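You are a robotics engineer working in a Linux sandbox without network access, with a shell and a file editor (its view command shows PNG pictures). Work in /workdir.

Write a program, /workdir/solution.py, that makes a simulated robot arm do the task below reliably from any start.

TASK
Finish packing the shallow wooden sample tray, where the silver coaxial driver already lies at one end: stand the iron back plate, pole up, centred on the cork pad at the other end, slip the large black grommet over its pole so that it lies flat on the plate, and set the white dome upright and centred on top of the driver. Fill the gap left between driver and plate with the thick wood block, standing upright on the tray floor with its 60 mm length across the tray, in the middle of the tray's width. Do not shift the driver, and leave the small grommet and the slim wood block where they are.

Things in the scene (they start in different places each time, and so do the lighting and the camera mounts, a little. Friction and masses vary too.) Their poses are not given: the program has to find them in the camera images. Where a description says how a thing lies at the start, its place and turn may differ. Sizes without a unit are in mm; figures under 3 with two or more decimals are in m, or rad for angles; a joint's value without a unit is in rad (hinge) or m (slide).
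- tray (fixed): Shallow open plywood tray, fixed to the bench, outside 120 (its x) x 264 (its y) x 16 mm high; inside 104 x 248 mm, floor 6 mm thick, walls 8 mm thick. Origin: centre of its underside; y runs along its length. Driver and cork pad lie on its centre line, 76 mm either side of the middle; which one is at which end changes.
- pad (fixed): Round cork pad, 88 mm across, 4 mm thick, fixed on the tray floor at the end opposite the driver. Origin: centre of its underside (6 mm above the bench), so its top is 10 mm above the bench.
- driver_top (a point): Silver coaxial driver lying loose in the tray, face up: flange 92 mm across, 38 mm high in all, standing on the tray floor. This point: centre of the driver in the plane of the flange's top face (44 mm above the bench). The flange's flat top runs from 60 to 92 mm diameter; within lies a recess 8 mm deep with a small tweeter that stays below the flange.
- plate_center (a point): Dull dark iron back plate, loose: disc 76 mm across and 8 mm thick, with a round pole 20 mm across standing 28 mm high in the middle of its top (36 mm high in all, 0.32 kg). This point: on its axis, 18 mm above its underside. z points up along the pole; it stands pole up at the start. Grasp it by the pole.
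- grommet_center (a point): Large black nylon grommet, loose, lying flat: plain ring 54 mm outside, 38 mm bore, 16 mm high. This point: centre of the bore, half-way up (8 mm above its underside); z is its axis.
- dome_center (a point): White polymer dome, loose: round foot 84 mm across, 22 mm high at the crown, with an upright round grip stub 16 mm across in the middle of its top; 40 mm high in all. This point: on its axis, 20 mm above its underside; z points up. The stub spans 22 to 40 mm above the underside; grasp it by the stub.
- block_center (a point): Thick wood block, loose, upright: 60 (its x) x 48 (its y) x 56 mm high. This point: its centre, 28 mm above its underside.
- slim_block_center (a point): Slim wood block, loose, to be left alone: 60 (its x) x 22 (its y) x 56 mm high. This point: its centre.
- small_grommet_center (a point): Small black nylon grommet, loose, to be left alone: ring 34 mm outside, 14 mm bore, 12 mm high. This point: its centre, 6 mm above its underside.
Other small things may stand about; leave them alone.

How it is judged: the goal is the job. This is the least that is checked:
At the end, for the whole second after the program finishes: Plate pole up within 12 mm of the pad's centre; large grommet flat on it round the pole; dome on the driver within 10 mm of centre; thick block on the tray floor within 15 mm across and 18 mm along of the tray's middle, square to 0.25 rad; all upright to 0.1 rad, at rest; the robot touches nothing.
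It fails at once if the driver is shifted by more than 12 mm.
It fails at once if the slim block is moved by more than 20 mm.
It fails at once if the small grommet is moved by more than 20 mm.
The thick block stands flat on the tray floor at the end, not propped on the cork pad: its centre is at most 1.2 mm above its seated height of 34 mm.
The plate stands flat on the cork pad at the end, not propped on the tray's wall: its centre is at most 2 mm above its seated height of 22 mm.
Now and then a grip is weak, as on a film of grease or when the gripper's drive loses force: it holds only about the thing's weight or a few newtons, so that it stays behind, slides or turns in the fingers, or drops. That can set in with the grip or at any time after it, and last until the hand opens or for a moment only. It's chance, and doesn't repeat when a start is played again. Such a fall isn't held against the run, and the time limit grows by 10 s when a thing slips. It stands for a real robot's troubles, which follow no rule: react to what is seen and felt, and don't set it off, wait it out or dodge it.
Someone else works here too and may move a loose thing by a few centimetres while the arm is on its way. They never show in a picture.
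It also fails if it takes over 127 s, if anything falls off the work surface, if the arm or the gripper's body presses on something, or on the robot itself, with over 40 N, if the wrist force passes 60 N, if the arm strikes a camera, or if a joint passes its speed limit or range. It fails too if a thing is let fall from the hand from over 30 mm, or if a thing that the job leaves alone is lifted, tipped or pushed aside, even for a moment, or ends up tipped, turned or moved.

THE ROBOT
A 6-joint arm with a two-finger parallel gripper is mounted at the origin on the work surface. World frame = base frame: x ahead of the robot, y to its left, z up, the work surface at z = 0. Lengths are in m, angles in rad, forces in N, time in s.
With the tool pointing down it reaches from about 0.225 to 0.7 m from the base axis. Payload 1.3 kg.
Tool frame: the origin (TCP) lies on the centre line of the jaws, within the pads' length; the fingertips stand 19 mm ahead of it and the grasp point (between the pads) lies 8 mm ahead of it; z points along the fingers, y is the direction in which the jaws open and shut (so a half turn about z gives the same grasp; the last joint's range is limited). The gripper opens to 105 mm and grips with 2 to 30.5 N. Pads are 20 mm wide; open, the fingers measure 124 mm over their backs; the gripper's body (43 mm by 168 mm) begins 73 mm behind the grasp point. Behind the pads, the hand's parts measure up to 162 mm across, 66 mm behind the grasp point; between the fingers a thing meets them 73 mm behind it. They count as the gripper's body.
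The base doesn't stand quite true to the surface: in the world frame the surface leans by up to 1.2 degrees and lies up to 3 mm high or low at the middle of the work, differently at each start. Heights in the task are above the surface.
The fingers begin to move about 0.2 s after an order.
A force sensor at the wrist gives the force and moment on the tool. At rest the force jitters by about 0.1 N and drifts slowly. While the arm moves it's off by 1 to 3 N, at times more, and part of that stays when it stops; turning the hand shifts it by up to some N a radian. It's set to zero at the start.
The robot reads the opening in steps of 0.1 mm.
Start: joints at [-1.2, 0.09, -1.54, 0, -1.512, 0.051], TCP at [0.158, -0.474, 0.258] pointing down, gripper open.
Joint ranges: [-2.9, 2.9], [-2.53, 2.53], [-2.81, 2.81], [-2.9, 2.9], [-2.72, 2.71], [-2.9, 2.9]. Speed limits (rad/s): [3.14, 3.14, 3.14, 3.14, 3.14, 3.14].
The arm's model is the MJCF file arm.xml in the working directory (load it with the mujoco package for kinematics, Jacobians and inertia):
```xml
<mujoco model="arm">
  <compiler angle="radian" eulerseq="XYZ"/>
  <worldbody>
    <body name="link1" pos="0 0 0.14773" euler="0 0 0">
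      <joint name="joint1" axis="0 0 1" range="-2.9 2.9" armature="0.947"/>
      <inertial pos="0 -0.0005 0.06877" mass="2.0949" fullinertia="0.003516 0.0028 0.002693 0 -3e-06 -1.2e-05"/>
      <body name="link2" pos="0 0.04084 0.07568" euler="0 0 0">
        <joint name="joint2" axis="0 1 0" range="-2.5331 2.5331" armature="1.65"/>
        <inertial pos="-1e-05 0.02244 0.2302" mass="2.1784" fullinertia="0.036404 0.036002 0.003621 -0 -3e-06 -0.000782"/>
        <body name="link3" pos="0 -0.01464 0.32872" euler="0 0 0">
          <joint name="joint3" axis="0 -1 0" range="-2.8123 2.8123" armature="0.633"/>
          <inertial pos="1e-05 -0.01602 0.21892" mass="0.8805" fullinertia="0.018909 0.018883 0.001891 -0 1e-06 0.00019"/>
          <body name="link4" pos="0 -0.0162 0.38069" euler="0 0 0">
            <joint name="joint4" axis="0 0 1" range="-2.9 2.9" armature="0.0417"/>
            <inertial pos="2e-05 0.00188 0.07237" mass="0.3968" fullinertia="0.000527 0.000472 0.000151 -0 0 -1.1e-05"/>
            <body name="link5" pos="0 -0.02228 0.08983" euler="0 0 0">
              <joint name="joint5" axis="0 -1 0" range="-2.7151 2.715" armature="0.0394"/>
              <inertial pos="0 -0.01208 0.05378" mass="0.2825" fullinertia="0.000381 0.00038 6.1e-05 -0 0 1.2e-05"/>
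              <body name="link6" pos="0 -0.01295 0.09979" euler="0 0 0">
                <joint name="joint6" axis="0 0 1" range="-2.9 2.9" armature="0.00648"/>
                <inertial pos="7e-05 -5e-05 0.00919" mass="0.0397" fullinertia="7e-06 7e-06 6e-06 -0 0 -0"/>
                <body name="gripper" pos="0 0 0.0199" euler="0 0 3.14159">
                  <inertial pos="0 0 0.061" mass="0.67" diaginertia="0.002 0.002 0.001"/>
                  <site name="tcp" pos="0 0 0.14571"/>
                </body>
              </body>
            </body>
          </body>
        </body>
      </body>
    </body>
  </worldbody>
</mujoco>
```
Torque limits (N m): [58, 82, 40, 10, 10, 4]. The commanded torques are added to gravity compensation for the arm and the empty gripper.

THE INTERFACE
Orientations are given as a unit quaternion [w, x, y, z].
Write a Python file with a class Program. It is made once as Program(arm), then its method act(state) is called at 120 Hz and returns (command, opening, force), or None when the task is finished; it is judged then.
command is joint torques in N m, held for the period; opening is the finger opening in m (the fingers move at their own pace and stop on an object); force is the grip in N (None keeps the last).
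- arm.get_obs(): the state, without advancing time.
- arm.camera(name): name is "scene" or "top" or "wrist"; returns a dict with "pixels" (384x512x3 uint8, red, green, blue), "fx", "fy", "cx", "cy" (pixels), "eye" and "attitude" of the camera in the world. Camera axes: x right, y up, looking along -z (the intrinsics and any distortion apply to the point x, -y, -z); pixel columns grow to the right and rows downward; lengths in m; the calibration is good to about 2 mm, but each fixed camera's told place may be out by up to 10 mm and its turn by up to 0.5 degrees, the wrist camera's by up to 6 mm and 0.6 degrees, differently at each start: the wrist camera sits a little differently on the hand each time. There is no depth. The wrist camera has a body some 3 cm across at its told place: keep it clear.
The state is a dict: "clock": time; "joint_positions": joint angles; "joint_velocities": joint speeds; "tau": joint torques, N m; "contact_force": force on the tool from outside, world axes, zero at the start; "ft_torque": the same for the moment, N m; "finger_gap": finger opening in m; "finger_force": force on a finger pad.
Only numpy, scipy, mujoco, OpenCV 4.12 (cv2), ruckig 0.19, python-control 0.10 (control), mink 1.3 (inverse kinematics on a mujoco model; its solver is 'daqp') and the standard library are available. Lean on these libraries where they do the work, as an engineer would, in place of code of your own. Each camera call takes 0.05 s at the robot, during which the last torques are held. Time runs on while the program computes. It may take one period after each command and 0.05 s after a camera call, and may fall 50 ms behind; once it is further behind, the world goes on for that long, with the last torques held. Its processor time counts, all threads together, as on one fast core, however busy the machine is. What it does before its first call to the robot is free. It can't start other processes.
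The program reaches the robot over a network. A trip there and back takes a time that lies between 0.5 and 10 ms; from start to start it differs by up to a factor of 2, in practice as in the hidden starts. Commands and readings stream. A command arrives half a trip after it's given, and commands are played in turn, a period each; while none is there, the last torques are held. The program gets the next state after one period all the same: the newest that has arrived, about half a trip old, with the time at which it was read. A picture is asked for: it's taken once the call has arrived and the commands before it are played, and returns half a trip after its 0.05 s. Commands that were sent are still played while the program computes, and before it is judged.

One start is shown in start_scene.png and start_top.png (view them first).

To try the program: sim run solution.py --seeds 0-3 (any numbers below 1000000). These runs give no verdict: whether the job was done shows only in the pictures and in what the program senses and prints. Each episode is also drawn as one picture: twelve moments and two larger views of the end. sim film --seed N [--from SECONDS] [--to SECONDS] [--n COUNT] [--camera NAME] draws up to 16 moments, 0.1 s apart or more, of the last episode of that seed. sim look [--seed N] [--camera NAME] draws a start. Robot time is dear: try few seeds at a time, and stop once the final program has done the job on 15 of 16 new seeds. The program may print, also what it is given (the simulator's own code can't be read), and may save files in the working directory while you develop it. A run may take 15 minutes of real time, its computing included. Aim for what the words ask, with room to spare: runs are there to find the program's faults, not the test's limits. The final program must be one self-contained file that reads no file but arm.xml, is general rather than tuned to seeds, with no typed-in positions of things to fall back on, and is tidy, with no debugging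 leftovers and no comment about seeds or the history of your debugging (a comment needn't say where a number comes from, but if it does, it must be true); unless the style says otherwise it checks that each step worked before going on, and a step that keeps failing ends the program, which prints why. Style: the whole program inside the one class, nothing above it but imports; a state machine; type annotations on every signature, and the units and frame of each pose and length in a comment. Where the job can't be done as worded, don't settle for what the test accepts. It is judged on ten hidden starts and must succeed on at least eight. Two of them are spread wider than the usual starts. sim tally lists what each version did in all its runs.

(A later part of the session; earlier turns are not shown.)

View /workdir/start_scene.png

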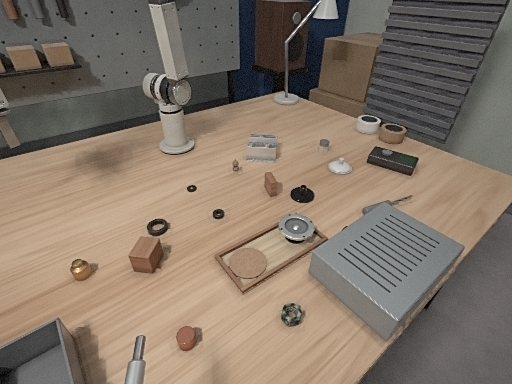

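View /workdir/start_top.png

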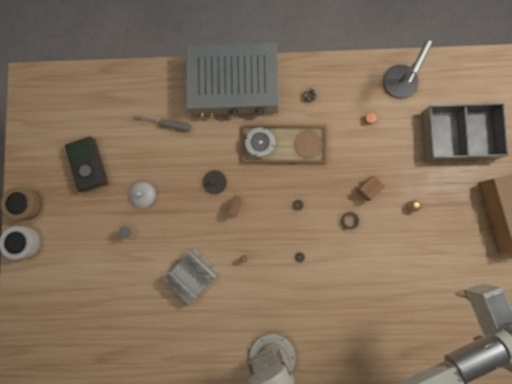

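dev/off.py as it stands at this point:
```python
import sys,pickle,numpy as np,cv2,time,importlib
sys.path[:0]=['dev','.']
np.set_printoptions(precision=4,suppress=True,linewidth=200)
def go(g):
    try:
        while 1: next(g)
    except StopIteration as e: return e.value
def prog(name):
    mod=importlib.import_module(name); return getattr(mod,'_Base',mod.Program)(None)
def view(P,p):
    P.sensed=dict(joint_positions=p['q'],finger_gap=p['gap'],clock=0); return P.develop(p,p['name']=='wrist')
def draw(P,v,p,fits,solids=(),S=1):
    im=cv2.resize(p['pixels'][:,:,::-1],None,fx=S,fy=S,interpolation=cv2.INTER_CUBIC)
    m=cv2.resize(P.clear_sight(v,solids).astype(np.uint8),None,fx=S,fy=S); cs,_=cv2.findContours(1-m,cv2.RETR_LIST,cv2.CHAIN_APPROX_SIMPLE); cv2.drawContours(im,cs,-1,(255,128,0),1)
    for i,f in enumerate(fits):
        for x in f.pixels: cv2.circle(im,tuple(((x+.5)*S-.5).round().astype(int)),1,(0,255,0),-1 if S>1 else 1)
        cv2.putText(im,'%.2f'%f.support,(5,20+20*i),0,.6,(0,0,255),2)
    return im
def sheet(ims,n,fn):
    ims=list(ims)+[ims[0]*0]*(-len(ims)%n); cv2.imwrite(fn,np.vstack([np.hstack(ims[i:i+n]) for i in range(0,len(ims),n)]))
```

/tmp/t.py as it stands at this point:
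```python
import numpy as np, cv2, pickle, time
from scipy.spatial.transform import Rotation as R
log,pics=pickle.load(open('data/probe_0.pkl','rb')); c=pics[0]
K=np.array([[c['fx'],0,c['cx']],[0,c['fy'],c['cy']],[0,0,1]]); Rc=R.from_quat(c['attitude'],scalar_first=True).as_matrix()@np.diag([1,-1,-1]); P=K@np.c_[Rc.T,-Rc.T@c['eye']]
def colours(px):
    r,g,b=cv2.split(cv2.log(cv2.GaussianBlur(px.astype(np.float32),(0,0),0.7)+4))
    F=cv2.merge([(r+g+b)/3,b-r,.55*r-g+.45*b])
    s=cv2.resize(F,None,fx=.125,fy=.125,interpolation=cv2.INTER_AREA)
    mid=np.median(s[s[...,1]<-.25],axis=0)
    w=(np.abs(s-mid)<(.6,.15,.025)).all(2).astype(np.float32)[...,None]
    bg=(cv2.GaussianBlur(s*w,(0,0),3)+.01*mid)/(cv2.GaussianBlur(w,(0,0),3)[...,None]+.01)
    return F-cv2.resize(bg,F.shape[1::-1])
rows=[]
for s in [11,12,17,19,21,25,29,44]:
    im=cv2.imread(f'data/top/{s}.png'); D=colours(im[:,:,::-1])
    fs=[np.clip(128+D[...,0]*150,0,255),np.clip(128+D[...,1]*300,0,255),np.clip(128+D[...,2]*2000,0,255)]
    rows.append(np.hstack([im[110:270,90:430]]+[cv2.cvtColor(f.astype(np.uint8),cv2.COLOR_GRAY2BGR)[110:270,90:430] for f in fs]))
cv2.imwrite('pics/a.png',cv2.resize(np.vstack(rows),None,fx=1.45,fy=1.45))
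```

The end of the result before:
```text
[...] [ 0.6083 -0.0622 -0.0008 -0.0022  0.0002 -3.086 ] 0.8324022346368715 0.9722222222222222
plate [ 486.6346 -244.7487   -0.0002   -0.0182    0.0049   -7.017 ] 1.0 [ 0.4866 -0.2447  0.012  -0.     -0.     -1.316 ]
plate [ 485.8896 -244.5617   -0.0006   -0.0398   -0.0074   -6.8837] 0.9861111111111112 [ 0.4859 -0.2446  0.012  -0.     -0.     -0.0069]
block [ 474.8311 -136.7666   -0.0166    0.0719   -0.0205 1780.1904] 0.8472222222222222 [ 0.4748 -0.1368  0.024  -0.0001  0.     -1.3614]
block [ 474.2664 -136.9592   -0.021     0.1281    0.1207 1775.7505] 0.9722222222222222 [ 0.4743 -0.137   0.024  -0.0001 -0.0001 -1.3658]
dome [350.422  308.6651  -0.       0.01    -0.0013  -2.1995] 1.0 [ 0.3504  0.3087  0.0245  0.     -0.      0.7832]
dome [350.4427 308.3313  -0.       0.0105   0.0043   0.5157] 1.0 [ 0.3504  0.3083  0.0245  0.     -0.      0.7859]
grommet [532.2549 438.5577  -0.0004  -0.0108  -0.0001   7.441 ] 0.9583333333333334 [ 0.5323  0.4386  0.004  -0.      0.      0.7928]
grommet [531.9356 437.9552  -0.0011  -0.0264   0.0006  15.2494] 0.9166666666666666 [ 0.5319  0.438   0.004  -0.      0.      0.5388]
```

```bash
cd /workdir; time sim run dev/logged.py --seeds 1
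cat > dev/show.py <<'E'
from off import *
log,pics,ex,fits=pickle.load(open(sys.argv[1],'rb')); P=prog('solution'); ims=[]
t0,t1=(float(sys.argv[2]),float(sys.argv[3])) if len(sys.argv)>2 else (0,999)
for i,p in enumerate(pics):
    if p['tag'].startswith(('CALIB',)) and len(sys.argv)<3 or not t0<=p['t']<=t1 or (i<2 and len(sys.argv)<3): continue
    P.bench,P.mount=p['bench'],p['mount']; v=view(P,p); best={}
    for f in fits:
        if f[0]==i and f[5]>=best.get(str(f[1]),(0,)*6)[5]: best[str(f[1])]=f
    im=draw(P,v,p,[P.Fit(f[4],f[5],None,f[6],None) for f in best.values()]); cv2.putText(im,'%.1f %s'%(p['t'],p['tag']),(150,20),0,.6,(255,255,255),2); ims.append(im)
sheet(ims,4,'pics/a.png')
E
```

```text
seed 1: ran (57.12 s, 0.85 s of it while the program computed)
  peaks (forces smoothed over 0.04 s; joint_speed as a share of its limit): {'wrist_N': 4.92, 'joint_speed': 0.64}
  printed:
    hold plate 1 1.0 [ -3.1739   0.      -5.4414  -0.     -45.9627  -0.    ] [ -0.0366   0.     -12.1554   0.       0.       0.    ]
      15.0 s  plate: has moved in the fingers
      19.9 s  plate: 2.9 mm from its seat, 99% of its outline seen
    hold grommet 20 0.8 [-3.4521 -0.     -8.5961  0.     84.1398  0.    ] [-0.1905  0.     -4.2381  0.      0.      0.    ]
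      26.4 s  grommet: has moved in the fingers
      31.1 s  plate: 2.8 mm from its seat, 100% of its outline seen
      31.1 s  grommet: 6.5 mm from its seat, 28% of its outline seen
    hold dome 1 1.0 [ 0.3419 -0.      2.2393 -0.     -4.0348 -0.    ] [ -0.1809   0.     -24.6068   0.       0.       0.    ]
      41.7 s  plate: 2.8 mm from its seat, 99% of its outline seen
      41.8 s  grommet: 4.1 mm from its seat, 26% of its outline seen
      41.8 s  dome: 3.3 mm from its seat, 31% of its outline seen
    hold block 20 0.8 [  -1.665    -0.       -5.5515    0.     -115.3701    0.    ] [  0.3416   0.     -24.2868   0.       0.       0.    ]
      49.7 s  block: has moved in the fingers
      55.4 s  plate: 2.8 mm from its seat, 100% of its outline seen
      55.5 s  grommet: 1.8 mm from its seat, 32% of its outline seen
      55.5 s  dome: 2.8 mm from its seat, 26% of its outline seen
      55.5 s  block: 4.9 mm from its seat, 99% of its outline seen
      55.6 s  the tray is packed
    saved data/run_367438.pkl friction [1.7437 4.6791 2.0034 0.4095 0.4895 0.1742]
seed 1 drawn, picture: /workdir/pics/film_5_1.png
1 run

real	1m20.531s
user	0m0.024s
sys	0m0.008s
```

```bash
cd /workdir; python dev/show.py data/run_367438.pkl
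```

View /workdir/pics/a.png

View /workdir/pics/film_5_1.png

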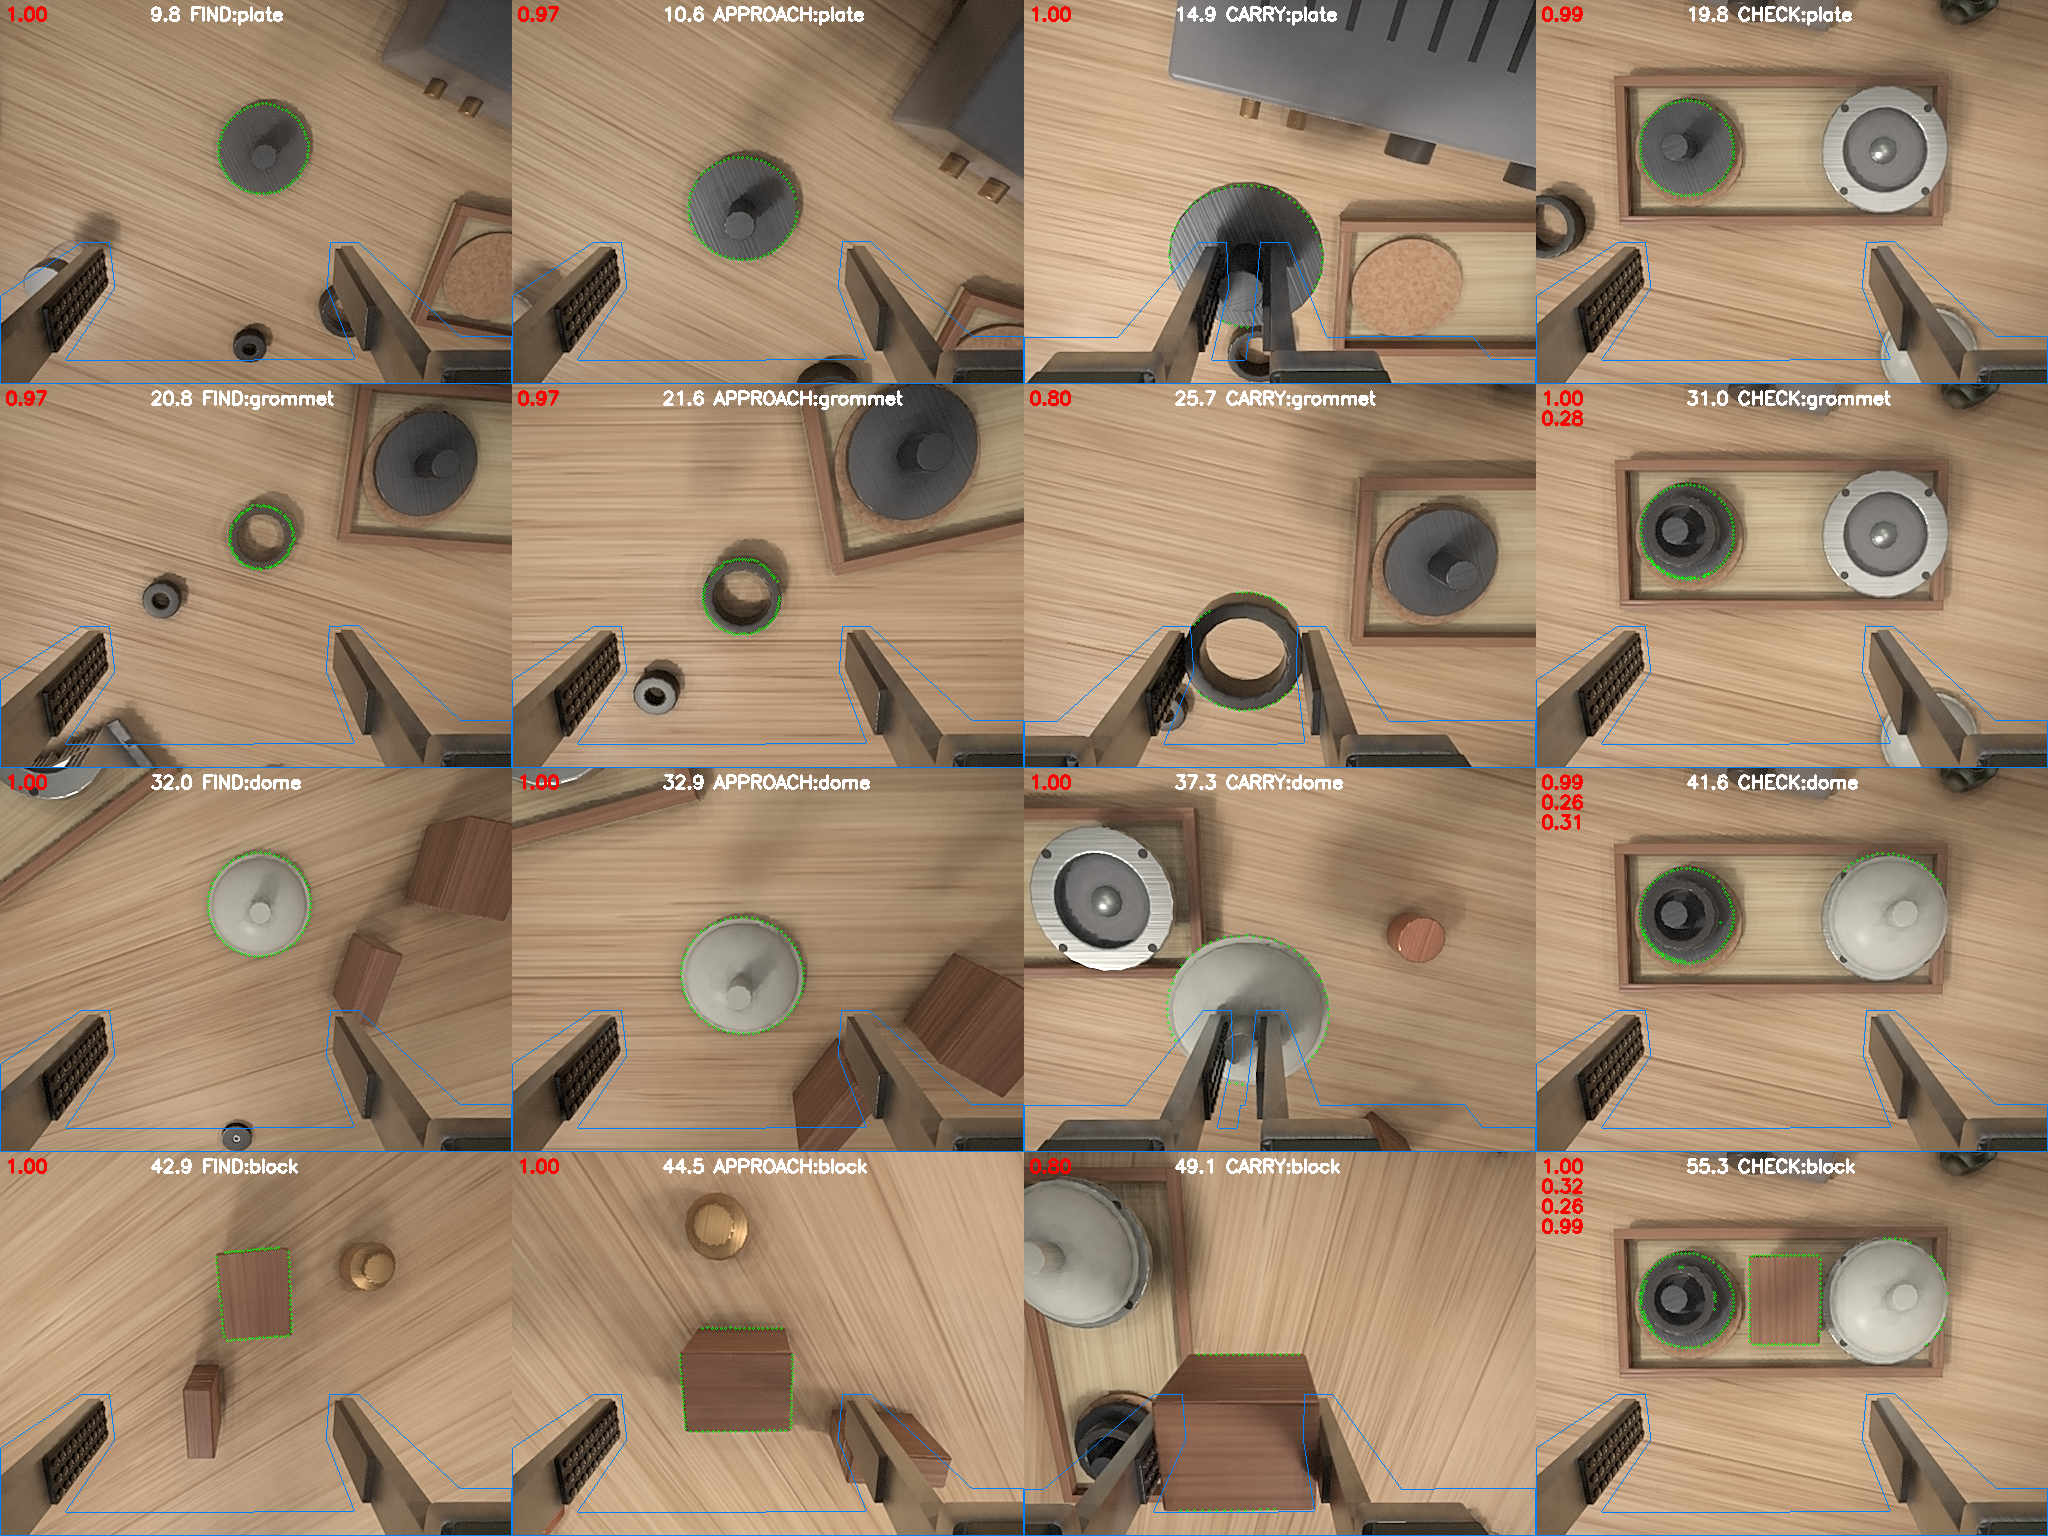

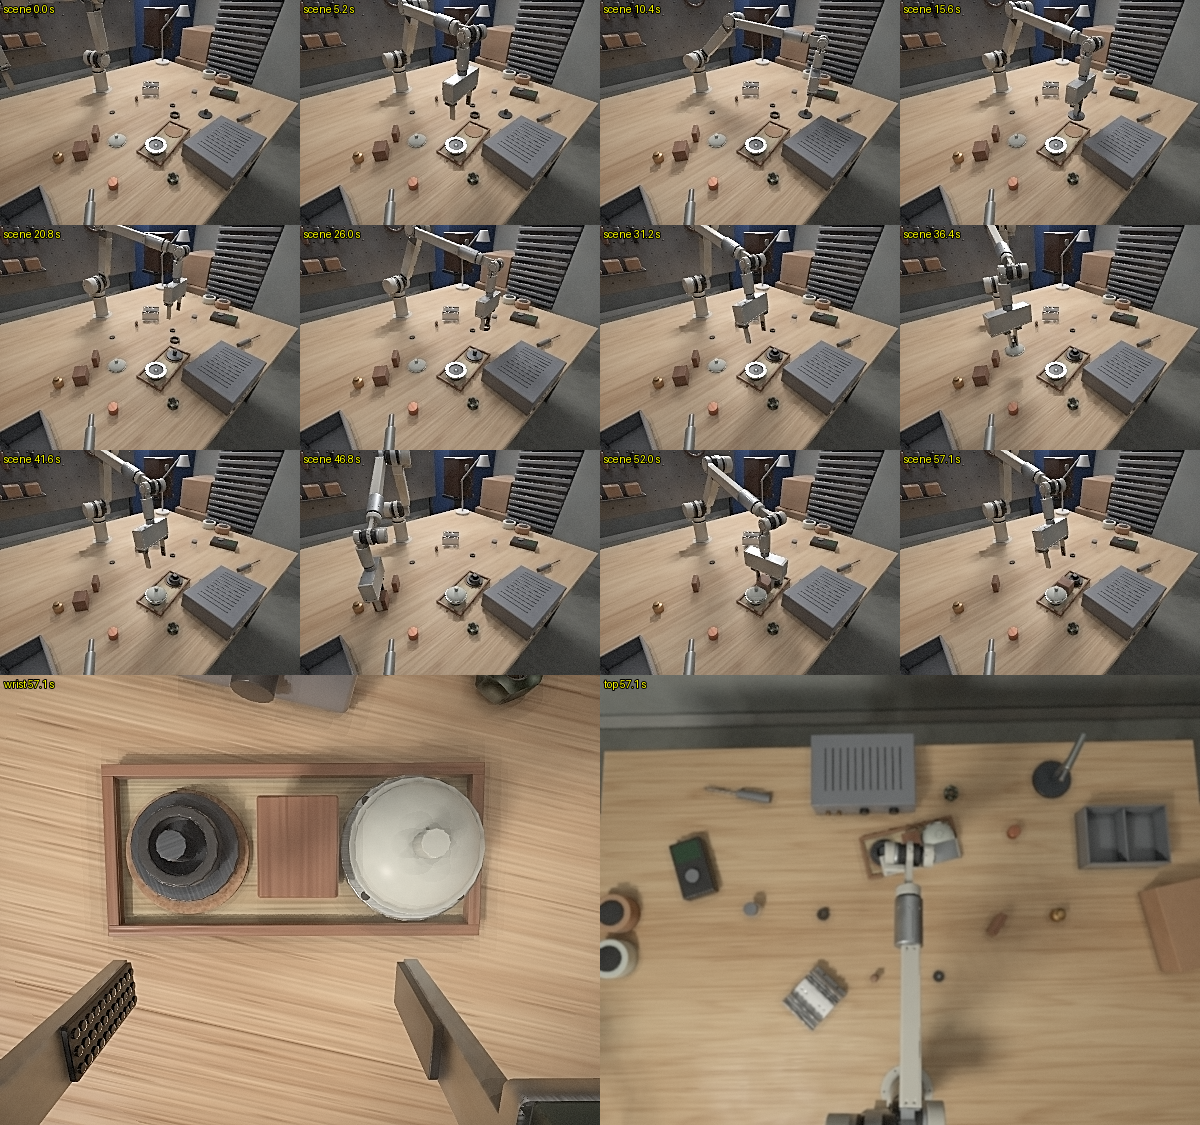

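```bash
cd /workdir; cat > dev/forces.py <<'E'
from off import *
log,pics,ex,fits=pickle.load(open(sys.argv[1],'rb')); P=prog('solution'); P.bench=pics[-1]['bench']
t0,t1,k=float(sys.argv[2]),float(sys.argv[3]),int(sys.argv[4])
for st,w,tau,tag,op in log[::k]:
    if t0<=st['clock']<=t1:
        P.sensed=st; print('%.2f'%st['clock'],tag,(P.hand()*1000).round(1),st['contact_force'].round(1),'gap %.1f cmd %.1f F %.1f'%(st['finger_gap']*1e3,op*1e3,st['finger_force']))
E
python dev/forces.py data/run_367438.pkl 10.6 19.5 12;  python dev/forces.py data/run_367438.pkl 27 30.2 16; python dev/forces.py data/run_367438.pkl 39 40.7 16
cat > dev/t4.py <<'E'
from off import *
def rings(P,view,rs,seat,span=.016):
    light=view.colours[...,0]; g=np.dstack([cv2.Sobel(light,-1,1,0),cv2.Sobel(light,-1,0,1)])/8
    tc=np.linalg.inv(P.camera(view)); st=np.arange(-span,span,.0007); off=np.dstack(np.meshgrid(st,st,0)).reshape(-1,1,3); sc=0
    for r,z in rs:
        plan,n=P.rim(P.Prism((r,),z,z),40); pts=np.c_[plan,np.full(40,z)]+seat[:3]
        t=P.project(view,tc,pts+1e-4*np.c_[-n[:,1],n[:,0],0*n[:,0]])-P.project(view,tc,pts); t/=np.linalg.norm(t,axis=1,keepdims=True)
        G=P.sample(g,P.project(view,tc,pts+off)); a=(G*t).sum(2); m=(G*G).sum(2)
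        sc=sc+((m-2*a*a)/(m+.012**2)).mean(1)/len(rs)
    i=sc.argmax(); far=np.linalg.norm(off[:,0]-off[i,0],axis=1)>.003
    return sc[i].round(2),(off[i,0,:2]*1000).round(1),sc[far].max().round(2)
for fn in sys.argv[1:]:
  log,pics,ex,fits=pickle.load(open(fn,'rb')); P=prog('solution'); out=[]
  for p in pics:
    if not p['tag'].startswith('CHECK'): continue
    P.bench,P.mount,P.tray,P.driver=p['bench'],p['mount'],p['tray'],p['driver']; v=view(P,p); print(p['tag'])
    print('  grommet',rings(P,v,[(.0265,.016),(.0195,.016)],P.in_tray(-.076,.018)),rings(P,v,[(.027,.016),(.019,.016)],P.in_tray(-.076,.018)))
    print('  dome',[rings(P,v,rs,P.seat('dome')) for rs in ([(.008,.04)],[(.042,.003)],[(.008,.04),(.042,.003)],[(.008,.04),(.0415,.003),(.039,.003)])])
  cv2.imwrite('pics/a.png',cv2.resize(p['pixels'][50:240,80:430,::-1],None,fx=4,fy=4,interpolation=cv2.INTER_CUBIC))
E
python dev/t4.py data/run_367438.pkl
```

View /workdir/pics/a.png

```text
10.72 GRIP:plate [649.3 290.6  85.3   1.2  -0.2 526.8] [ 0.2  4.2 -0.3] gap 104.9 cmd 44.0 F 0.0
10.82 GRIP:plate [649.3 290.5  85.3   1.2  -0.1 526.8] [ 0.2  4.3 -0.2] gap 104.9 cmd 44.0 F 0.0
10.93 GRIP:plate [649.3 290.6  85.3   1.2  -0.2 526.9] [ 0.4  4.3 -0.1] gap 104.7 cmd 44.0 F 0.0
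11.03 GRIP:plate [649.3 290.6  85.3   1.1  -0.2 526.8] [ 0.4  4.3 -0.1] gap 89.2 cmd 44.0 F 0.0
11.12 GRIP:plate [649.3 290.5  85.3   1.1  -0.3 526.9] [ 0.4  4.3 -0.2] gap 67.3 cmd 44.0 F 0.0
11.22 GRIP:plate [649.3 290.6  85.3   1.1  -0.3 526.8] [ 0.3  4.2 -0.2] gap 48.2 cmd 44.0 F 0.0
11.32 GRIP:plate [649.3 290.6  85.3   1.1  -0.2 526.9] [ 0.5  4.2 -0.1] gap 44.5 cmd 44.0 F 0.0
11.43 GRIP:plate [649.5 290.6  83.4   1.2   0.2 526.8] [ 0.3  4.1 -0.4] gap 44.1 cmd 44.0 F 0.0
11.53 GRIP:plate [649.6 290.5  76.3   1.1   0.  526.6] [ 0.4  3.2 -0.4] gap 44.0 cmd 44.0 F 0.0
11.62 GRIP:plate [649.6 290.4  65.2   1.1  -0.3 526.3] [-0.1  3.6 -0.1] gap 44.0 cmd 44.0 F 0.0
11.72 GRIP:plate [649.5 290.4  53.5   1.   -0.3 526.4] [-0.2  3.1  0.1] gap 44.0 cmd 44.0 F 0.0
11.82 GRIP:plate [649.5 290.4  44.    1.   -0.1 526.2] [ 0.5  4.6 -0.2] gap 44.0 cmd 44.0 F 0.0
11.93 GRIP:plate [649.5 290.3  40.3   1.   -0.1 526.1] [ 0.4  4.1 -0.1] gap 44.0 cmd 44.0 F 0.0
12.03 GRIP:plate [649.6 290.3  40.2   1.   -0.2 526.1] [ 0.5  3.9 -0.3] gap 44.0 cmd 44.0 F 0.0
12.12 GRIP:plate [649.5 290.3  40.1   1.   -0.1 526.2] [ 0.4  4.  -0.1] gap 44.0 cmd 44.0 F 0.0
12.22 GRIP:plate [649.4 290.4  36.6   0.9   0.1 526.3] [-0.1  4.8  0.9] gap 44.0 cmd 44.0 F 0.0
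12.32 GRIP:plate [649.5 290.4  30.6   0.9  -0.2 526.3] [ 0.8  3.7 -0.4] gap 44.0 cmd 44.0 F 0.0
12.43 GRIP:plate [649.5 290.5  24.8   0.9  -0.3 526.3] [0.1 3.9 0.5] gap 44.0 cmd 44.0 F 0.0
12.53 GRIP:plate [649.5 290.4  18.8   0.8  -0.1 526.3] [-0.1  4.2  0.6] gap 44.0 cmd 44.0 F 0.0
12.62 GRIP:plate [649.4 290.4  13.4   0.8   0.1 526.3] [ 0.2  4.1 -0.2] gap 44.0 cmd 44.0 F 0.0
12.72 GRIP:plate [649.5 290.4  12.2   0.8  -0.3 526.2] [0.  4.  0.2] gap 44.0 cmd 44.0 F 0.0
12.82 GRIP:plate [649.6 290.4  12.2   0.8  -0.4 526.3] [0.2 4.4 0.2] gap 44.0 cmd 0.0 F 0.0
12.93 GRIP:plate [649.5 290.4  12.2   0.8  -0.3 526.2] [0.4 4.2 0.2] gap 44.0 cmd 0.0 F 0.0
13.03 GRIP:plate [649.5 290.4  12.2   0.8  -0.2 526.2] [0.1 4.3 0. ] gap 34.7 cmd 0.0 F 0.0
13.12 GRIP:plate [649.5 290.3  12.2   0.2  -0.1 526.5] [ 0.7  4.  -0.2] gap 19.3 cmd 0.0 F 30.0
13.22 GRIP:plate [649.6 290.4  12.2   0.2  -0.2 526.5] [ 0.3  4.2 -0.5] gap 19.3 cmd 0.0 F 30.0
13.32 GRIP:plate [649.5 290.4  12.2   0.2  -0.  526.6] [ 0.7  4.4 -3.4] gap 19.3 cmd 0.0 F 30.0
13.43 GRIP:plate [648.2 289.7  16.2   0.7   4.7 526.5] [ 0.   3.6 -5.7] gap 19.3 cmd 0.0 F 30.0
13.53 GRIP:plate [648.4 290.1  30.4   0.7   3.6 526.9] [ 0.1  3.9 -5.6] gap 19.3 cmd 0.0 F 30.0
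13.62 GRIP:plate [648.8 290.6  49.7   0.7   1.7 527.3] [ 0.6  3.8 -3.9] gap 19.3 cmd 0.0 F 30.0
13.72 GRIP:plate [648.9 290.8  70.8   0.7   1.3 527.6] [ 0.3  3.6 -4.3] gap 19.3 cmd 0.0 F 30.0
13.82 GRIP:plate [649.1 290.6  88.8   0.7   0.9 527.4] [ 1.4  3.6 -4.6] gap 19.3 cmd 0.0 F 30.0
13.93 GRIP:plate [649.2 290.8 100.6   0.7   0.4 527.6] [ 0.2  4.3 -3.1] gap 19.3 cmd 0.0 F 30.0
14.03 GRIP:plate [649.3 290.8 106.1   0.7   0.1 527.6] [ 0.1  3.9 -3.4] gap 19.3 cmd 0.0 F 30.0
14.12 CARRY:plate [649.3 290.8 106.7   0.7   0.1 527.6] [ 0.2  4.3 -3.9] gap 19.3 cmd 0.0 F 30.0
14.22 CARRY:plate [649.5 288.  105.8   1.    2.  512.6] [-0.9  5.  -2.2] gap 19.3 cmd 0.0 F 30.0
14.32 CARRY:plate [654.2 273.8 105.7   1.1   1.5 467.2] [-1.2  6.2 -2.7] gap 19.3 cmd 0.0 F 30.0
14.43 CARRY:plate [663.5 245.4 106.6  -1.5  -0.4 389.6] [ 0.7  4.3 -3.7] gap 19.3 cmd 0.0 F 30.0
14.53 CARRY:plate [671.6 212.7 107.   -4.7   0.2 304.3] [ 0.1  3.8 -3.9] gap 19.3 cmd 0.0 F 30.0
14.62 CARRY:plate [675.8 190.7 107.   -4.7   1.4 246.3] [ 1.3  2.8 -3.5] gap 19.3 cmd 0.0 F 30.0
14.72 CARRY:plate [677.  184.2 107.2  -4.4   1.4 230.3] [ 0.6  2.6 -3.7] gap 19.3 cmd 0.0 F 30.0
14.82 CARRY:plate [677.1 184.  107.2  -4.4   1.3 230.1] [ 0.8  3.3 -3.6] gap 19.3 cmd 0.0 F 30.0
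14.99 CARRY:plate [677.  184.  107.1  -4.4   1.5 230.1] [ 0.7  3.8 -3.7] gap 19.3 cmd 0.0 F 30.0
15.09 CARRY:plate [676.9 181.6 107.3  -3.2   0.6 226.8] [ 0.8  4.6 -3.3] gap 19.3 cmd 0.0 F 30.0
15.19 CARRY:plate [674.3 165.9 108.   -1.2   2.3 226.7] [ 0.6  4.4 -5.5] gap 19.3 cmd 0.0 F 30.0
15.29 CARRY:plate [666.3 134.5 109.2  -0.7  13.9 228.9] [-0.2  5.  -4.9] gap 19.3 cmd 0.0 F 30.0
15.39 CARRY:plate [654.2  97.8 110.6   1.2  29.4 230.1] [ 1.8  2.4 -2.7] gap 19.3 cmd 0.0 F 30.0
15.49 CARRY:plate [642.9  67.9 111.9  -0.9  41.9 230.6] [ 0.   1.5 -3.7] gap 19.3 cmd 0.0 F 30.0
15.59 CARRY:plate [636.8  53.  112.5  -2.   47.2 229.4] [-0.5  2.2 -4.2] gap 19.3 cmd 0.0 F 30.0
15.69 CARRY:plate [635.8  50.6 112.6  -1.7  47.6 228.3] [ 0.7  3.5 -4.1] gap 19.3 cmd 0.0 F 30.0
15.79 SET_DOWN:plate [635.8  50.6 112.6  -1.7  47.5 228.2] [ 0.8  3.8 -4. ] gap 19.3 cmd 0.0 F 30.0
15.89 SET_DOWN:plate [636.6  50.7 110.6  -1.9  45.9 228.4] [ 0.9  3.6 -3.7] gap 19.3 cmd 0.0 F 30.0
15.99 SET_DOWN:plate [636.9  50.7 103.1  -2.   45.5 228.3] [ 0.7  3.2 -3.3] gap 19.3 cmd 0.0 F 30.0
16.09 SET_DOWN:plate [636.7  50.5  92.4  -1.9  45.7 228.3] [-0.2  2.8 -4.5] gap 19.3 cmd 0.0 F 30.0
16.19 SET_DOWN:plate [636.7  50.4  80.8  -1.9  45.9 228.2] [ 0.2  3.5 -4.5] gap 19.3 cmd 0.0 F 30.0
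16.29 SET_DOWN:plate [636.9  50.3  68.9  -2.   45.9 228.2] [ 1.   4.1 -3.6] gap 19.3 cmd 0.0 F 30.0
16.39 SET_DOWN:plate [637.   50.2  57.   -1.9  46.  228.1] [ 1.3  4.1 -4.2] gap 19.3 cmd 0.0 F 30.0
16.49 SET_DOWN:plate [637.1  50.3  47.   -1.9  46.1 228.3] [ 0.3  3.4 -4.9] gap 19.3 cmd 0.0 F 30.0
16.59 SET_DOWN:plate [637.1  50.6  42.9  -1.1  46.  228.2] [ 0.6  3.8 -4.3] gap 19.3 cmd 0.0 F 30.0
16.69 SET_DOWN:plate [637.1  50.6  42.7  -1.1  45.9 228.2] [ 0.8  3.6 -3.6] gap 19.3 cmd 0.0 F 30.0
16.79 SET_DOWN:plate [637.1  50.6  42.7  -1.1  45.9 228.2] [ 0.6  3.7 -3.8] gap 19.3 cmd 0.0 F 30.0
16.89 SET_DOWN:plate [637.   50.5  40.7  -1.1  46.2 228.2] [ 1.1  3.5 -4.1] gap 19.3 cmd 0.0 F 30.0
16.99 SET_DOWN:plate [636.9  50.5  38.5  -1.1  46.1 228.2] [ 0.4  3.7 -3.6] gap 19.3 cmd 0.0 F 30.0
17.09 SET_DOWN:plate [636.8  50.6  36.7  -1.1  45.9 228.2] [ 0.7  3.6 -4.1] gap 19.3 cmd 0.0 F 30.0
17.19 SET_DOWN:plate [636.7  50.5  34.7  -1.2  46.  228.2] [ 0.7  4.1 -4.4] gap 19.3 cmd 0.0 F 30.0
17.29 SET_DOWN:plate [636.6  50.5  32.7  -1.1  46.2 228.3] [ 0.9  3.3 -4. ] gap 19.3 cmd 0.0 F 30.0
17.39 SET_DOWN:plate [636.5  50.6  30.6  -0.9  46.  228.2] [ 0.8  3.1 -4.5] gap 19.3 cmd 0.0 F 30.0
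17.49 SET_DOWN:plate [636.4  50.7  28.6  -0.6  46.  228.2] [ 1.   3.4 -3.9] gap 19.3 cmd 0.0 F 30.0
17.59 SET_DOWN:plate [636.4  50.7  26.7  -0.6  45.9 228.2] [ 0.7  3.9 -4.1] gap 19.3 cmd 0.0 F 30.0
17.69 SET_DOWN:plate [636.2  50.6  25.5  -0.6  46.4 228.2] [-0.1  3.7 -0.8] gap 19.3 cmd 0.0 F 30.0
17.79 SET_DOWN:plate [636.1  50.6  25.2  -0.5  46.8 228.2] [-0.6  3.5  1. ] gap 19.3 cmd 44.0 F 30.0
17.89 SET_DOWN:plate [636.1  50.5  25.2  -0.5  46.9 228.1] [-0.7  3.6  1.2] gap 19.3 cmd 44.0 F 30.0
17.99 SET_DOWN:plate [636.1  50.5  25.2  -0.6  46.8 228.1] [ 0.8  3.8 -0.3] gap 24.3 cmd 44.0 F 0.0
18.09 SET_DOWN:plate [636.2  50.6  25.2  -0.5  46.7 228.1] [ 1.   3.6 -0. ] gap 40.4 cmd 44.0 F 0.0
18.19 CHECK:plate [636.2  50.6  25.5  -0.6  46.5 228.2] [ 1.   3.7 -1. ] gap 43.5 cmd 44.0 F 0.0
18.29 CHECK:plate [636.9  50.7  32.   -0.8  44.7 228.2] [ 1.2  3.8 -0.8] gap 44.0 cmd 44.0 F 0.0
18.39 CHECK:plate [636.4  50.8  43.6  -0.6  45.9 228.3] [ 2.1  3.4 -1. ] gap 44.0 cmd 44.0 F 0.0
18.49 CHECK:plate [636.3  50.9  63.5  -0.6  46.2 228.3] [-0.4  4.2  0.5] gap 44.0 cmd 44.0 F 0.0
18.59 CHECK:plate [636.1  51.2  87.3  -0.5  46.7 228.6] [ 0.1  4.5 -0.7] gap 44.0 cmd 44.0 F 0.0
18.69 CHECK:plate [636.1  51.1 107.8  -0.4  46.8 228.3] [1.2 2.7 1. ] gap 44.0 cmd 44.0 F 0.0
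18.79 CHECK:plate [636.1  51.  120.2  -0.4  46.7 228.1] [0.3 4.2 0.9] gap 44.0 cmd 44.0 F 0.0
18.89 CHECK:plate [636.2  51.  124.7  -0.5  46.5 228.1] [0.6 3.4 0.5] gap 44.0 cmd 44.0 F 0.0
18.99 CHECK:plate [636.1  51.  124.9  -0.4  46.6 228. ] [ 0.7  4.1 -0.7] gap 44.0 cmd 105.0 F 0.0
19.09 CHECK:plate [635.5  47.7 126.4   1.6  34.4 227.7] [ 1.4  4.3 -0.5] gap 44.0 cmd 105.0 F 0.0
19.19 CHECK:plate [629.   35.5 127.7   2.8  -3.2 229.5] [ 0.4  3.3 -0.8] gap 46.6 cmd 105.0 F 0.0
19.29 CHECK:plate [617.9  14.6 130.1   0.9 -65.9 230.9] [ 1.4  3.5 -1.3] gap 65.1 cmd 105.0 F 0.0
19.39 CHECK:plate [ 605.2   -6.6  133.     0.3 -132.7  231.4] [0.9 1.1 0.2] gap 87.4 cmd 105.0 F 0.0
19.49 CHECK:plate [ 595.4  -21.3  134.9    0.1 -179.7  230.8] [-0.6  2.8  0.3] gap 102.5 cmd 105.0 F 0.0
27.00 CARRY:grommet [633.   53.6 107.   -0.  -79.5 227. ] [0.8 2.8 0.7] gap 52.8 cmd 0.0 F 20.0
27.13 SET_DOWN:grommet [634.6  50.8 107.7  -0.1 -83.3 228.8] [ 0.6  3.5 -0.4] gap 52.8 cmd 0.0 F 20.0
27.27 SET_DOWN:grommet [634.6  50.8 107.6  -0.1 -83.5 228.7] [0.5 3.4 0.2] gap 52.8 cmd 0.0 F 20.0
27.40 SET_DOWN:grommet [634.5  50.7  99.8  -0.3 -84.1 228.4] [0.6 3.9 0.4] gap 52.8 cmd 0.0 F 20.0
27.53 SET_DOWN:grommet [634.2  50.4  84.6  -0.4 -84.4 227.9] [1.3 3.  0.6] gap 52.8 cmd 0.0 F 20.0
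27.67 SET_DOWN:grommet [633.8  50.1  68.8  -0.7 -84.3 227.3] [1.1 2.9 0.3] gap 52.8 cmd 0.0 F 20.0
27.80 SET_DOWN:grommet [633.3  50.   53.5  -0.7 -84.  226.9] [-0.4  2.6 -0.5] gap 52.8 cmd 0.0 F 20.0
27.93 SET_DOWN:grommet [633.1  49.8  46.5  -0.9 -83.9 226.7] [ 0.6  3.5 -0.4] gap 52.8 cmd 0.0 F 20.0
28.07 SET_DOWN:grommet [633.2  49.8  46.3  -0.9 -84.2 226.7] [ 0.7  3.5 -0.2] gap 52.8 cmd 0.0 F 20.0
28.20 SET_DOWN:grommet [633.2  49.8  45.2  -0.9 -83.9 226.6] [ 0.6  3.9 -0.2] gap 52.8 cmd 0.0 F 20.0
28.33 SET_DOWN:grommet [633.4  49.8  42.2  -0.9 -84.1 226.4] [ 1.   3.2 -0.1] gap 52.8 cmd 0.0 F 20.0
28.47 SET_DOWN:grommet [633.7  49.8  39.6  -1.  -84.1 226.4] [1.  3.3 0.1] gap 52.8 cmd 0.0 F 20.0
28.60 SET_DOWN:grommet [633.9  49.8  37.   -1.  -84.1 226.4] [ 0.6  3.1 -0. ] gap 52.8 cmd 0.0 F 20.0
28.73 SET_DOWN:grommet [634.1  49.8  34.3  -1.  -84.  226.2] [ 0.3  3.6 -0.2] gap 52.8 cmd 0.0 F 20.0
28.87 SET_DOWN:grommet [634.3  49.8  31.6  -1.1 -83.9 226.3] [0.6 3.5 0.2] gap 52.8 cmd 0.0 F 20.0
29.00 SET_DOWN:grommet [634.5  49.8  29.   -1.1 -83.9 226.1] [1.  3.7 0.2] gap 52.8 cmd 0.0 F 20.0
29.13 SET_DOWN:grommet [634.8  49.9  26.5  -1.1 -84.1 226.3] [ 0.7  3.5 -0.4] gap 52.8 cmd 0.0 F 20.0
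29.27 SET_DOWN:grommet [634.9  50.   26.4  -1.2 -84.3 226.3] [ 0.5  3.5 -0.4] gap 52.8 cmd 66.0 F 20.0
29.40 SET_DOWN:grommet [634.9  50.   26.3  -1.2 -84.2 226.3] [ 0.5  3.7 -0.3] gap 52.8 cmd 66.0 F 20.0
29.53 CHECK:grommet [634.9  50.   26.4  -1.2 -84.3 226.4] [0.8 3.4 0.2] gap 64.2 cmd 66.0 F 0.0
29.67 CHECK:grommet [634.6  50.   28.   -1.1 -83.7 226.5] [ 1.4  3.6 -0.8] gap 65.9 cmd 66.0 F 0.0
29.80 CHECK:grommet [634.5  50.2  43.1  -0.8 -83.3 227. ] [-0.   3.4 -1.1] gap 66.0 cmd 66.0 F 0.0
29.93 CHECK:grommet [634.6  50.6  71.6  -0.5 -83.5 228. ] [ 1.3  3.  -0.6] gap 66.0 cmd 66.0 F 0.0
30.07 CHECK:grommet [634.6  50.9 102.   -0.2 -83.7 228.9] [1.3 4.3 1.1] gap 66.0 cmd 66.0 F 0.0
30.20 CHECK:grommet [634.8  50.7 120.3  -0.1 -84.2 228.9] [0.2 3.6 0.1] gap 66.0 cmd 66.0 F 0.0
39.12 SET_DOWN:dome [666.6 -98.5  79.6  -2.2   0.7 229.6] [ 0.4  3.8 -0.6] gap 15.3 cmd 0.0 F 25.0
39.25 SET_DOWN:dome [666.6 -98.6  77.1  -2.3   0.7 229.6] [ 0.6  3.8 -0.5] gap 15.3 cmd 0.0 F 25.0
39.38 SET_DOWN:dome [666.6 -98.6  74.4  -2.2   0.8 229.6] [ 0.5  4.  -0.7] gap 15.3 cmd 0.0 F 25.0
39.52 SET_DOWN:dome [666.6 -98.5  71.7  -2.2   0.8 229.7] [ 0.7  3.4 -0.5] gap 15.3 cmd 0.0 F 25.0
39.65 SET_DOWN:dome [666.5 -98.5  69.1  -2.2   0.9 229.6] [ 1.1  3.7 -0.9] gap 15.3 cmd 0.0 F 25.0
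39.78 SET_DOWN:dome [666.7 -98.6  67.8  -2.4   0.4 229.7] [-0.1  3.5  3.8] gap 15.3 cmd 0.0 F 25.0
39.92 SET_DOWN:dome [666.7 -98.5  67.8  -2.4   0.5 229.7] [-0.4  3.7  4.4] gap 15.3 cmd 40.0 F 25.0
40.05 SET_DOWN:dome [666.4 -98.5  67.2  -2.    1.4 229.7] [ 0.3  3.3 -1.2] gap 20.2 cmd 40.0 F 0.0
40.18 CHECK:dome [666.7 -98.5  67.6  -2.3   0.6 229.6] [0.8 3.7 0. ] gap 38.1 cmd 40.0 F 0.0
40.32 CHECK:dome [666.7 -98.5  70.3  -2.1   0.9 229.7] [ 1.1  3.7 -0.3] gap 39.9 cmd 40.0 F 0.0
40.45 CHECK:dome [666.6 -98.4  85.   -2.    1.1 229.8] [ 0.8  3.2 -1. ] gap 40.0 cmd 40.0 F 0.0
40.58 CHECK:dome [666.7 -98.3 107.4  -2.1   0.9 229.8] [ 1.1  3.  -1.1] gap 40.0 cmd 40.0 F 0.0
CHECK:plate
  grommet (np.float64(0.36), array([11.3,  1.5]), np.float64(0.33)) (np.float64(0.35), array([11.3,  0.8]), np.float64(0.34))
  dome [(np.float64(0.77), array([-4.8, 12. ]), np.float64(0.48)), (np.float64(0.48), array([-3.4,  2.9]), np.float64(0.47)), (np.float64(0.56), array([-4.1, 13.4]), np.float64(0.48)), (np.float64(0.5), array([-5.5, 12.7]), np.float64(0.39))]
CHECK:grommet
  grommet (np.float64(0.77), array([2.9, 0.1]), np.float64(0.67)) (np.float64(0.68), array([3.6, 0.8]), np.float64(0.63))
  dome [(np.float64(0.77), array([-4.8, 12.7]), np.float64(0.46)), (np.float64(0.47), array([11.3, -2. ]), np.float64(0.47)), (np.float64(0.54), array([-6.2, 12. ]), np.float64(0.4)), (np.float64(0.51), array([-4.8, 12.7]), np.float64(0.41))]
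CHECK:dome
  grommet (np.float64(0.72), array([2.9, 0.1]), np.float64(0.68)) (np.float64(0.66), array([ 3.6, -0.6]), np.float64(0.6))
  dome [(np.float64(0.73), array([0.8, 0.1]), np.float64(0.37)), (np.float64(0.86), array([ 1.5, -1.3]), np.float64(0.77)), (np.float64(0.71), array([ 1.5, -0.6]), np.float64(0.54)), (np.float64(0.66), array([1.5, 0.1]), np.float64(0.52))]
CHECK:block
  grommet (np.float64(0.73), array([2.9, 0.8]), np.float64(0.66)) (np.float64(0.68), array([2.9, 0.1]), np.float64(0.65))
  dome [(np.float64(0.72), array([ 1.5, -0.6]), np.float64(0.41)), (np.float64(0.84), array([ 1.5, -1.3]), np.float64(0.72)), (np.float64(0.72), array([ 1.5, -0.6]), np.float64(0.52)), (np.float64(0.67), array([1.5, 0.1]), np.float64(0.53))]
```

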